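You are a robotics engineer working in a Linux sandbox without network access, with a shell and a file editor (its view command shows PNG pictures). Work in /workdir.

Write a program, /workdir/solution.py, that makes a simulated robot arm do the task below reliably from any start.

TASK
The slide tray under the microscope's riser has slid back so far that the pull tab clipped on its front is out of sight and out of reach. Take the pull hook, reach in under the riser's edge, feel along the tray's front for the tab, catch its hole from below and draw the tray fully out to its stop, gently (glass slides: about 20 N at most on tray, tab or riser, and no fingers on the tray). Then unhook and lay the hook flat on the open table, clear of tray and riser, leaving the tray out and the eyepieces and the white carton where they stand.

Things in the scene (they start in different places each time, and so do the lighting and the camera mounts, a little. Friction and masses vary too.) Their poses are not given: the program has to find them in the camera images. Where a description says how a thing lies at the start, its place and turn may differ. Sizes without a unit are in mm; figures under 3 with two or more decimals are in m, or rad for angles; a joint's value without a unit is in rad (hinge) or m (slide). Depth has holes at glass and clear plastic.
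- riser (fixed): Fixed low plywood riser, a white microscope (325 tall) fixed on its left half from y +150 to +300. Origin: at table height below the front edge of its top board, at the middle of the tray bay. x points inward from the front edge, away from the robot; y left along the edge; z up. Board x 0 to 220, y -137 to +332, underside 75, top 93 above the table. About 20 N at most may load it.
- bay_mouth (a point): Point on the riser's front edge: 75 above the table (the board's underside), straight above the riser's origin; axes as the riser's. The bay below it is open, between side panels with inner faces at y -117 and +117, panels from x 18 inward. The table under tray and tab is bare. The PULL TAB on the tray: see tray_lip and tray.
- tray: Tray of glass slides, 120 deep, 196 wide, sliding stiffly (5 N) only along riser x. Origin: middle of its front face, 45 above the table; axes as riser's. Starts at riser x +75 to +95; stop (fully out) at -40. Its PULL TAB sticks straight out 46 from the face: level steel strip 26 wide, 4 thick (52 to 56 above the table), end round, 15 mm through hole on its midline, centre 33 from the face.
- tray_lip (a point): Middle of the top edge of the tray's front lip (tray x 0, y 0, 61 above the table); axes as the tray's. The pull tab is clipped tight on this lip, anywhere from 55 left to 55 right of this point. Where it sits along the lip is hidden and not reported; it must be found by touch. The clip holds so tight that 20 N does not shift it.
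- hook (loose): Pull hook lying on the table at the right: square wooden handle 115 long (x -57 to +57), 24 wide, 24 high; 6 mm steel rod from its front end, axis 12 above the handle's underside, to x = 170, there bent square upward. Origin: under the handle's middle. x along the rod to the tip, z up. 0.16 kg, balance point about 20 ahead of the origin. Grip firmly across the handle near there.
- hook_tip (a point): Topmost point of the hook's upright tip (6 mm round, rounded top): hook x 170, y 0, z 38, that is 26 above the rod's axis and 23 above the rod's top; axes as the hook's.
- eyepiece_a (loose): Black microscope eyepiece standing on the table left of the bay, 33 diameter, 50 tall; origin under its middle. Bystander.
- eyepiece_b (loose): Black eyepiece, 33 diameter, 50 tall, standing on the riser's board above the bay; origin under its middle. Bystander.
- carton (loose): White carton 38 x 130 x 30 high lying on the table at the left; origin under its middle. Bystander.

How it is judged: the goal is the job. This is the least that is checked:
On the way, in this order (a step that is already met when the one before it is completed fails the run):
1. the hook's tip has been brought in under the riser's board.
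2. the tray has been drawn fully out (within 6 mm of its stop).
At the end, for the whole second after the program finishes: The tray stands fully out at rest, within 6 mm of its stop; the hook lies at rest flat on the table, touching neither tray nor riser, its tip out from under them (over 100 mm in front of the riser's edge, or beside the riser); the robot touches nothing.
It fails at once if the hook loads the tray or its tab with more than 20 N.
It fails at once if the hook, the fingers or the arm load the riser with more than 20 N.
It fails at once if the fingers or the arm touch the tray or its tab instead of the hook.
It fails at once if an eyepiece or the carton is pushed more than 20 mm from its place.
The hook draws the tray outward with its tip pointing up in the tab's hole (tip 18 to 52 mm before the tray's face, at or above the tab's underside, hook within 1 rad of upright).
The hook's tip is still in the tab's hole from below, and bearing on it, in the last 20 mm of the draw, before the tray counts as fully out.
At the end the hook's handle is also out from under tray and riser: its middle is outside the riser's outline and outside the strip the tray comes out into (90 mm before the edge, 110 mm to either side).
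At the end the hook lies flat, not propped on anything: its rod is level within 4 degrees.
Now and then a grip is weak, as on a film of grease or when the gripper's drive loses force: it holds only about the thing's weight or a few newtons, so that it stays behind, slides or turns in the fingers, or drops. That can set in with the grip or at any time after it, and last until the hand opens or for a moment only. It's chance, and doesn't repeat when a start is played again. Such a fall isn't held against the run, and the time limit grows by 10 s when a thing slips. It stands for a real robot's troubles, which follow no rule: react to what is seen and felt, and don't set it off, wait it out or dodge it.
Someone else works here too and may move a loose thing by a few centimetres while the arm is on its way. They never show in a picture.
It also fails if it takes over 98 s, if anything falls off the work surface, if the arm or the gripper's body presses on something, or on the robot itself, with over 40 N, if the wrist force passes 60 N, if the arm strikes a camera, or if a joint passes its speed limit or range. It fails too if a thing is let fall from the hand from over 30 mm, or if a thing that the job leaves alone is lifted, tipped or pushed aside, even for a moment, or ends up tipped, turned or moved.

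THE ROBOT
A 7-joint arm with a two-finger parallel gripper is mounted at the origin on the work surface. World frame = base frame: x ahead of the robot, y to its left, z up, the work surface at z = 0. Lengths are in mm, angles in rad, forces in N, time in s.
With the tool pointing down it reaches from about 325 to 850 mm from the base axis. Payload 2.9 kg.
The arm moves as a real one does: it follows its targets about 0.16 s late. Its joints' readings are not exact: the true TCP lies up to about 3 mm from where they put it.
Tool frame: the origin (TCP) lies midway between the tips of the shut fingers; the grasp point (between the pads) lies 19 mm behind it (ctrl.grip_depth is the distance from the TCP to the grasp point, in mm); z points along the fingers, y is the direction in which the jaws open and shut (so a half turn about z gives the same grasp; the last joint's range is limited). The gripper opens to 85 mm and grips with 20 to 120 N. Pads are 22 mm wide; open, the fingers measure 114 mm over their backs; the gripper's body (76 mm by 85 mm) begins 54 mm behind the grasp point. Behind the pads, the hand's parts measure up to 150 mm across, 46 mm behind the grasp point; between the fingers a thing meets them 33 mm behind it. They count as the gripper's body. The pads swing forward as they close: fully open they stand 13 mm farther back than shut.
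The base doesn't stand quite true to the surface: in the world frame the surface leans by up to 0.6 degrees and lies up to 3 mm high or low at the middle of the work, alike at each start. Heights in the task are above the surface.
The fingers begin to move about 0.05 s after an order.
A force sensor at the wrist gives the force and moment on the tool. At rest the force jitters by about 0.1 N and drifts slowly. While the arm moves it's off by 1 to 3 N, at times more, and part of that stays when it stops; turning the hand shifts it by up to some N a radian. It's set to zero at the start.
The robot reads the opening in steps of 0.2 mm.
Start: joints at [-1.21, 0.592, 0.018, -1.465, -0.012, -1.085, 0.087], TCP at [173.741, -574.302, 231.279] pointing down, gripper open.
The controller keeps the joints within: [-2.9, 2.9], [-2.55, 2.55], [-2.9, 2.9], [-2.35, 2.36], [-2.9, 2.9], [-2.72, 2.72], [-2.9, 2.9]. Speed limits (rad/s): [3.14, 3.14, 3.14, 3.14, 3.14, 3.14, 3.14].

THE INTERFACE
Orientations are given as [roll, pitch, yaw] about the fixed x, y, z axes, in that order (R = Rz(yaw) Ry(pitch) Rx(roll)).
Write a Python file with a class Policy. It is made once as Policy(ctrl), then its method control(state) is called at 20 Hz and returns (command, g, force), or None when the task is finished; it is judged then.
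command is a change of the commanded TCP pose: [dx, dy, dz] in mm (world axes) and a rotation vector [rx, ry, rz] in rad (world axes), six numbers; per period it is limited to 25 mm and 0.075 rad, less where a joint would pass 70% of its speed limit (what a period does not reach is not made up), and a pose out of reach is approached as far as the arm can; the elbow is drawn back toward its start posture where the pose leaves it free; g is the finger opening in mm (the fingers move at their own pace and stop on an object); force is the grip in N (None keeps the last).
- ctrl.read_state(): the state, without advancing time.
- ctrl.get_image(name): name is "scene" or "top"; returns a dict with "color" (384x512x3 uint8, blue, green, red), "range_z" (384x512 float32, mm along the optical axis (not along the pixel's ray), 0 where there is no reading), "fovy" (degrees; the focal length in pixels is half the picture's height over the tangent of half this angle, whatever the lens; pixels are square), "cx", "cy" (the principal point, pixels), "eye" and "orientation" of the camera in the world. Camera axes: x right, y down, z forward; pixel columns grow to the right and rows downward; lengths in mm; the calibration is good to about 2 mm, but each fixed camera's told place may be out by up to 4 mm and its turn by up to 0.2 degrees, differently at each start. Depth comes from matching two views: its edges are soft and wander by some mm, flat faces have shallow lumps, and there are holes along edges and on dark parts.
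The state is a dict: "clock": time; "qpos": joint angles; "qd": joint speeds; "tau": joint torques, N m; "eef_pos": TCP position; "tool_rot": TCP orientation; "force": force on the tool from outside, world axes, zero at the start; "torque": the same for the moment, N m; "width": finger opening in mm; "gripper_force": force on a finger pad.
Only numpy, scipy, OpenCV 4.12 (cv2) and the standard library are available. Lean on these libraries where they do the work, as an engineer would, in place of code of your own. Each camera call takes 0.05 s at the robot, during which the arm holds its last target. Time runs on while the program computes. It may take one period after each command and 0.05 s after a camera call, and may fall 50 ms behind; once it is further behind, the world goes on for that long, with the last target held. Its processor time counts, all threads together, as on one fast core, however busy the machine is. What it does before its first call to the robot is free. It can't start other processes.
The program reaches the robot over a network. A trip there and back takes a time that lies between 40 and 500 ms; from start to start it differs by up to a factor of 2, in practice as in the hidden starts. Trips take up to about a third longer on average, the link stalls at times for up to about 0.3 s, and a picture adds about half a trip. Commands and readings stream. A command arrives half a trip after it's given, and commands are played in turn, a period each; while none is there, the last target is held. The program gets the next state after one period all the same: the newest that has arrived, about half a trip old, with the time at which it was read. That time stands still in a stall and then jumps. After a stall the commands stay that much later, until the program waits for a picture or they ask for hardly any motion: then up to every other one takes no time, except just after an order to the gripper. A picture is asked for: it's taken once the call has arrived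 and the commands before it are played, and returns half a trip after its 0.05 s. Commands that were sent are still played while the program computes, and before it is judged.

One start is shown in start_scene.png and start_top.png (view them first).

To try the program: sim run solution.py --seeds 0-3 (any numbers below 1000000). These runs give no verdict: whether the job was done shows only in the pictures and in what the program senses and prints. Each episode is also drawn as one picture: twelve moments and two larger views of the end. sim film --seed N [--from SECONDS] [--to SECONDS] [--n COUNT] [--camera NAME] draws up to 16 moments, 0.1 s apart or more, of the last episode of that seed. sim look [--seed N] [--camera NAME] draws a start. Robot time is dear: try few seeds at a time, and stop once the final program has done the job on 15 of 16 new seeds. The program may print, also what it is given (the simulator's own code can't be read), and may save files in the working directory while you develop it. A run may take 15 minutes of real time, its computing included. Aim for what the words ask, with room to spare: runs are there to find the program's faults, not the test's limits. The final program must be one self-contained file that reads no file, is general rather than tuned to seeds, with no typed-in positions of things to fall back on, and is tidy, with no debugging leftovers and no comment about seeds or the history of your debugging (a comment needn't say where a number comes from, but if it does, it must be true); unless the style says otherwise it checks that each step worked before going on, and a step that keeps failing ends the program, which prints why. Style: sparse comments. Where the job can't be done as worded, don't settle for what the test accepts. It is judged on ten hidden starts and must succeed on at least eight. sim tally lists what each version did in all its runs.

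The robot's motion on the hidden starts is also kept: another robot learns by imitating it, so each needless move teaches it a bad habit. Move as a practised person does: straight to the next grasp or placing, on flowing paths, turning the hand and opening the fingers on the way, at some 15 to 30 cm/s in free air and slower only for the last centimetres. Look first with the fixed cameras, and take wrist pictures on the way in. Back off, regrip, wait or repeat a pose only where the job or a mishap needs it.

View /workdir/start_scene.png

View /workdir/start_top.png

```bash
cd /workdir; ls -la; sim --help; sim run --help; sim look --help; sim film --help; nproc; python3 -c "import numpy, scipy, cv2; print(numpy.__version__, scipy.__version__, cv2.__version__)"; python3 -c "import matplotlib"
```

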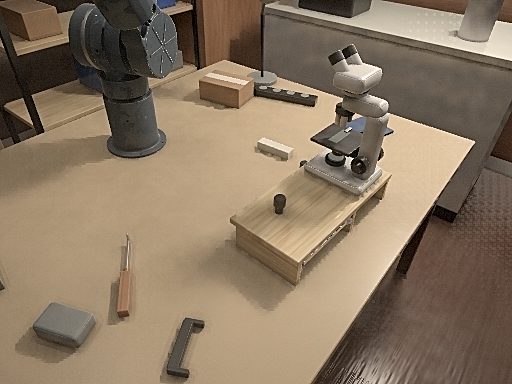

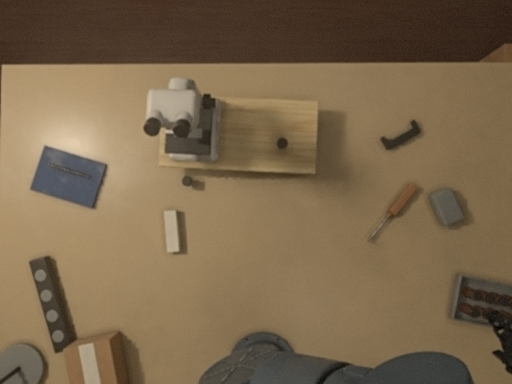

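```text
total 540
drwxr-xr-x  3 agent agent   4096 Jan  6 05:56 .
drwxr-xr-x 23 root  root    4096 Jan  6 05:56 ..
drwxr-xr-x  2 agent agent   4096 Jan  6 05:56 pics
-rw-r--r--  1 agent agent 304814 Jan  1  1970 start_scene.png
-rw-r--r--  1 agent agent 231105 Jan  1  1970 start_top.png
usage: sim [-h] {run,look,film,tally} ...

positional arguments:
  {run,look,film,tally}

options:
  -h, --help            show this help message and exit
usage: sim run [-h] [--seeds SEEDS] [--film] program

positional arguments:
  program

options:
  -h, --help     show this help message and exit
  --seeds SEEDS
  --film
usage: sim look [-h] [--seed SEED] [--camera CAMERA]

options:
  -h, --help       show this help message and exit
  --seed SEED
  --camera CAMERA
usage: sim film [-h] [--seed SEED] [--from START] [--to STOP] [--n N]
                [--camera CAMERA]

options:
  -h, --help       show this help message and exit
  --seed SEED
  --from START
  --to STOP
  --n N
  --camera CAMERA
4
2.3.5 1.16.1 4.12.0
Traceback (most recent call last):
  File "<string>", line 1, in <module>
    import matplotlib
ModuleNotFoundError: No module named 'matplotlib'
```

```bash
cd /workdir; mkdir -p data; cat > grab.py <<'E'
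import numpy as np, pickle, time
class Policy:
    def __init__(s, ctrl):
        s.c=ctrl
    def control(s, st):
        d={'st':st,'gd':s.c.grip_depth}
        for n in ('top','scene'):
            d[n]=s.c.get_image(n)
        d['top2']=s.c.get_image('top')
        d['st2']=s.c.read_state()
        print(st, d['st2']['clock'], [a for a in dir(s.c) if a[0]!='_'])
        print({k:v for k,v in d['top'].items() if k not in('color','range_z')})
        print({k:v for k,v in d['scene'].items() if k not in('color','range_z')})
        pickle.dump(d,open('data/g%d.pkl'%(time.time()*1000),'wb'))
        return None
E
time sim run grab.py --seeds 0-7; ls data pics
```

```text
seed 0: ran (2.23 s)
  peaks (forces smoothed over 0.04 s; joint_speed as a share of its limit): {'wrist_N': 0.12, 'joint_speed': 0.0}
  printed:
    {'clock': 0.0, 'qpos': array([-1.21043595,  0.59202504,  0.01988834, -1.46511202, -0.01050381,
           -1.08494774,  0.08721764]), 'qd': array([-0.007543  , -0.00164745, -0.00530423,  0.00134078,  0.00044137,
            0.00360857,  0.00059289]), 'tau': array([-6.60105457e-02, -1.25955855e+02, -6.68722895e+00,  4.00031626e+01,
           -1.78438392e+00, -5.10918649e-02,  2.10135636e-02]), 'eef_pos': array([ 174.90766148, -573.88857158,  230.91574728]), 'tool_rot': array([-3.13982007e+00,  5.25305480e-04, -1.27625256e+00]), 'force': array([0., 0., 0.]), 'torque': array([-0.00179746, -0.00116266, -0.00270366]), 'gripper_force': 0.0, 'width': 85.36} 0.8333 ['MotionError', 'get_image', 'grip_depth', 'read_state']
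    {'fovy': 52.82196410402394, 'cx': 259.5999436709826, 'cy': 195.295389408849, 'eye': array([ 489.31866704,  -20.5848895 , 1222.04796084]), 'orientation': array([-3.08029130e+00,  2.63100986e-03, -1.57673085e+00])}
    {'fovy': 53.04525435789676, 'cx': 247.48590500854664, 'cy': 189.47819530953697, 'eye': array([1069.38794096, -696.17432227,  783.33782502]), 'orientation': array([-2.25425173e+00,  1.50501570e-03,  6.43808723e-01])}
seed 1: ran (2.45 s)
  peaks (forces smoothed over 0.04 s; joint_speed as a share of its limit): {'wrist_N': 0.12, 'joint_speed': 0.0}
  printed:
    {'clock': 0.0, 'qpos': array([-1.21042471,  0.59203534,  0.01987266, -1.46512321, -0.01050063,
           -1.084918  ,  0.08719541]), 'qd': array([-0.0071483 , -0.00064505, -0.0001546 ,  0.00367581,  0.00078018,
            0.00155977,  0.00136617]), 'tau': array([-6.29619914e-02, -1.25933171e+02, -6.67632386e+00,  4.00301655e+01,
           -1.76417718e+00, -4.23795664e-02,  2.06583910e-02]), 'eef_pos': array([ 174.90712402, -573.89029022,  230.9071149 ]), 'tool_rot': array([-3.13982500e+00,  5.16746104e-04, -1.27623352e+00]), 'force': array([0., 0., 0.]), 'torque': array([ 0.002668  , -0.00610427,  0.00180601]), 'gripper_force': 0.0, 'width': 85.36} 1.0167 ['MotionError', 'get_image', 'grip_depth', 'read_state']
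    {'fovy': 52.82196410402394, 'cx': 259.5999436709826, 'cy': 195.295389408849, 'eye': array([ 474.45271661,  -10.8802117 , 1244.85337521]), 'orientation': array([-3.07063188,  0.00580893, -1.59103715])}
    {'fovy': 53.04525435789676, 'cx': 247.48590500854664, 'cy': 189.47819530953697, 'eye': array([1071.04854403, -717.99085422,  746.7566959 ]), 'orientation': array([-2.2156875 , -0.00407945,  0.62999356])}
seed 2: ran (2.25 s)
  peaks (forces smoothed over 0.04 s; joint_speed as a share of its limit): {'wrist_N': 0.12, 'joint_speed': 0.0}
  printed:
    {'clock': 0.0, 'qpos': array([-1.21040957,  0.59203573,  0.01987989, -1.46511307, -0.01051286,
           -1.08490898,  0.0872029 ]), 'qd': array([-0.0031613 ,  0.00043187, -0.0014513 , -0.00062697,  0.00044698,
            0.00018255,  0.00053183]), 'tau': array([-6.64197762e-02, -1.25953992e+02, -6.71022710e+00,  4.00029151e+01,
           -1.77816936e+00, -4.95523247e-02, -3.52291873e-03]), 'eef_pos': array([ 174.91974556, -573.89694115,  230.91036279]), 'tool_rot': array([-3.13983015e+00,  4.97361776e-04, -1.27621430e+00]), 'force': array([0., 0., 0.]), 'torque': array([ 0.00067193,  0.00350549, -0.00190922]), 'gripper_force': 0.0, 'width': 85.36} 0.8667 ['MotionError', 'get_image', 'grip_depth', 'read_state']
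    {'fovy': 52.82196410402394, 'cx': 259.5999436709826, 'cy': 195.295389408849, 'eye': array([ 484.15142327,    7.01623634, 1247.94624181]), 'orientation': array([-3.07614975, -0.02116317, -1.55569806])}
    {'fovy': 53.04525435789676, 'cx': 247.48590500854664, 'cy': 189.47819530953697, 'eye': array([1089.24696312, -691.56770892,  770.96690622]), 'orientation': array([-2.25423389,  0.02272093,  0.64581108])}
seed 3: ran (2.07 s)
  peaks (forces smoothed over 0.04 s; joint_speed as a share of its limit): {'wrist_N': 0.12, 'joint_speed': 0.0}
  printed:
    {'clock': 0.0, 'qpos': array([-1.21042048,  0.59203371,  0.01986866, -1.46511435, -0.0104855 ,
           -1.08492393,  0.08720645]), 'qd': array([-4.57021098e-03,  9.64580097e-04, -3.60150335e-03,  1.47170071e-06,
           -8.60700816e-04, -2.13132700e-03,  1.79839185e-04]), 'tau': array([-4.33894628e-02, -1.25944305e+02, -6.69838396e+00,  3.99821988e+01,
           -1.77875911e+00, -3.63858814e-02,  2.53926677e-02]), 'eef_pos': array([ 174.91246871, -573.8902183 ,  230.91041424]), 'tool_rot': array([-3.13981358e+00,  5.13229147e-04, -1.27625080e+00]), 'force': array([0., 0., 0.]), 'torque': array([-0.00177567, -0.0024685 , -0.00377477]), 'gripper_force': 0.0, 'width': 85.36} 0.7083 ['MotionError', 'get_image', 'grip_depth', 'read_state']
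    {'fovy': 52.82196410402394, 'cx': 259.5999436709826, 'cy': 195.295389408849, 'eye': array([ 497.42295878,   -9.91269317, 1249.09719949]), 'orientation': array([-3.10493922,  0.01534429, -1.54754219])}
    {'fovy': 53.04525435789676, 'cx': 247.48590500854664, 'cy': 189.47819530953697, 'eye': array([1087.8280563 , -707.4655721 ,  772.02847552]), 'orientation': array([-2.24979793,  0.00719341,  0.6483191 ])}
seed 4: ran (2.4 s)
  peaks (forces smoothed over 0.04 s; joint_speed as a share of its limit): {'wrist_N': 0.12, 'joint_speed': 0.0}
  printed:
    {'clock': 0.0, 'qpos': array([-1.21042206,  0.59203582,  0.01987671, -1.46510533, -0.01049828,
           -1.08492469,  0.08718205]), 'qd': array([-0.00562426, -0.0017282 , -0.00430799,  0.00197736,  0.0001745 ,
           -0.00102971,  0.00017284]), 'tau': array([-5.82791792e-02, -1.25972351e+02, -6.70667348e+00,  4.00070751e+01,
           -1.78907840e+00, -1.96891179e-02, -9.01814844e-03]), 'eef_pos': array([ 174.91421307, -573.89576609,  230.91221673]), 'tool_rot': array([-3.13981981e+00,  5.06371990e-04, -1.27621542e+00]), 'force': array([0., 0., 0.]), 'torque': array([ 0.00701133, -0.00503583,  0.00752937]), 'gripper_force': 0.0, 'width': 85.36} 1.0 ['MotionError', 'get_image', 'grip_depth', 'read_state']
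    {'fovy': 52.82196410402394, 'cx': 259.5999436709826, 'cy': 195.295389408849, 'eye': array([ 475.1296293 ,  -23.71374921, 1249.04781904]), 'orientation': array([-3.06650762,  0.01983656, -1.55754635])}
    {'fovy': 53.04525435789676, 'cx': 247.48590500854664, 'cy': 189.47819530953697, 'eye': array([1085.59844986, -681.76654851,  770.10055208]), 'orientation': array([-2.22882323,  0.01186361,  0.6601976 ])}
seed 5: ran (2.48 s)
  peaks (forces smoothed over 0.04 s; joint_speed as a share of its limit): {'wrist_N': 0.12, 'joint_speed': 0.0}
  printed:
    {'clock': 0.0, 'qpos': array([-1.21041963,  0.59202389,  0.01987379, -1.4651315 , -0.01049615,
           -1.08493882,  0.08717865]), 'qd': array([-0.00616775, -0.00292219, -0.00224806,  0.00129871,  0.00032905,
           -0.00389327, -0.00139208]), 'tau': array([-4.88176818e-02, -1.25977860e+02, -6.68588311e+00,  3.99717574e+01,
           -1.79317181e+00, -5.51858937e-02,  3.02706176e-02]), 'eef_pos': array([ 174.90815007, -573.87909455,  230.91083969]), 'tool_rot': array([-3.13982215e+00,  5.34674843e-04, -1.27621270e+00]), 'force': array([0., 0., 0.]), 'torque': array([-0.00059254,  0.00158604,  0.00254243]), 'gripper_force': 0.0, 'width': 85.36} 1.075 ['MotionError', 'get_image', 'grip_depth', 'read_state']
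    {'fovy': 52.82196410402394, 'cx': 259.5999436709826, 'cy': 195.295389408849, 'eye': array([ 483.30413098,    1.65862007, 1236.19869374]), 'orientation': array([-3.08556846, -0.01275517, -1.58554943])}
    {'fovy': 53.04525435789676, 'cx': 247.48590500854664, 'cy': 189.47819530953697, 'eye': array([1074.66741309, -709.57712133,  769.93779785]), 'orientation': array([-2.23769297, -0.01350189,  0.6385732 ])}
seed 6: ran (2.38 s)
  peaks (forces smoothed over 0.04 s; joint_speed as a share of its limit): {'wrist_N': 0.12, 'joint_speed': 0.0}
  printed:
    {'clock': 0.0, 'qpos': array([-1.21043696,  0.59202205,  0.01987338, -1.46511917, -0.0105166 ,
           -1.08491092,  0.0871981 ]), 'qd': array([-0.00466593, -0.0019395 , -0.00393017,  0.00217701, -0.00031134,
           -0.00119461,  0.00042845]), 'tau': array([-3.90419285e-02, -1.25934346e+02, -6.68626087e+00,  4.00072319e+01,
           -1.80319535e+00, -3.79247375e-02,  4.82076777e-03]), 'eef_pos': array([ 174.89840031, -573.90089579,  230.9173792 ]), 'tool_rot': array([-3.13983684e+00,  4.91186625e-04, -1.27624046e+00]), 'force': array([0., 0., 0.]), 'torque': array([0.00308459, 0.00112252, 0.00143065]), 'gripper_force': 0.0, 'width': 85.36} 0.95 ['MotionError', 'get_image', 'grip_depth', 'read_state']
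    {'fovy': 52.82196410402394, 'cx': 259.5999436709826, 'cy': 195.295389408849, 'eye': array([ 511.36105724,  -24.8424577 , 1236.83975314]), 'orientation': array([-3.09733556,  0.00367944, -1.55885318])}
    {'fovy': 53.04525435789676, 'cx': 247.48590500854664, 'cy': 189.47819530953697, 'eye': array([1070.52694982, -703.62148864,  776.11756082]), 'orientation': array([-2.23947701e+00, -2.26008461e-04,  6.35143632e-01])}
seed 7: ran (2.38 s)
  peaks (forces smoothed over 0.04 s; joint_speed as a share of its limit): {'wrist_N': 0.12, 'joint_speed': 0.0}
  printed:
    {'clock': 0.0, 'qpos': array([-1.21043284,  0.5920362 ,  0.01987099, -1.46513581, -0.01049819,
           -1.08493518,  0.08719751]), 'qd': array([-0.00472168, -0.00029267, -0.00085383, -0.00020611,  0.00013393,
            0.00056693, -0.00083792]), 'tau': array([-1.94649437e-02, -1.25969722e+02, -6.72398810e+00,  4.00282237e+01,
           -1.79074627e+00, -7.54796257e-02,  2.26807998e-02]), 'eef_pos': array([ 174.89739524, -573.87937277,  230.90243574]), 'tool_rot': array([-3.13982637e+00,  5.47401001e-04, -1.27624611e+00]), 'force': array([0., 0., 0.]), 'torque': array([-0.00376528,  0.00252155,  0.00683104]), 'gripper_force': 0.0, 'width': 85.36} 0.9833 ['MotionError', 'get_image', 'grip_depth', 'read_state']
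    {'fovy': 52.82196410402394, 'cx': 259.5999436709826, 'cy': 195.295389408849, 'eye': array([ 471.63082924,  -19.16826756, 1228.33064522]), 'orientation': array([-3.06917968,  0.01955955, -1.54198015])}
    {'fovy': 53.04525435789676, 'cx': 247.48590500854664, 'cy': 189.47819530953697, 'eye': array([1063.89512998, -714.81899416,  745.50634211]), 'orientation': array([-2.23221024,  0.02665708,  0.60748876])}
8 run
data:
g1799215014738.pkl
g1799215016364.pkl
g1799215016393.pkl
g1799215016452.pkl
g1799215026048.pkl
g1799215027862.pkl
g1799215027942.pkl
g1799215028486.pkl

pics:

real	0m23.064s
user	0m0.055s
sys	0m0.021s
```

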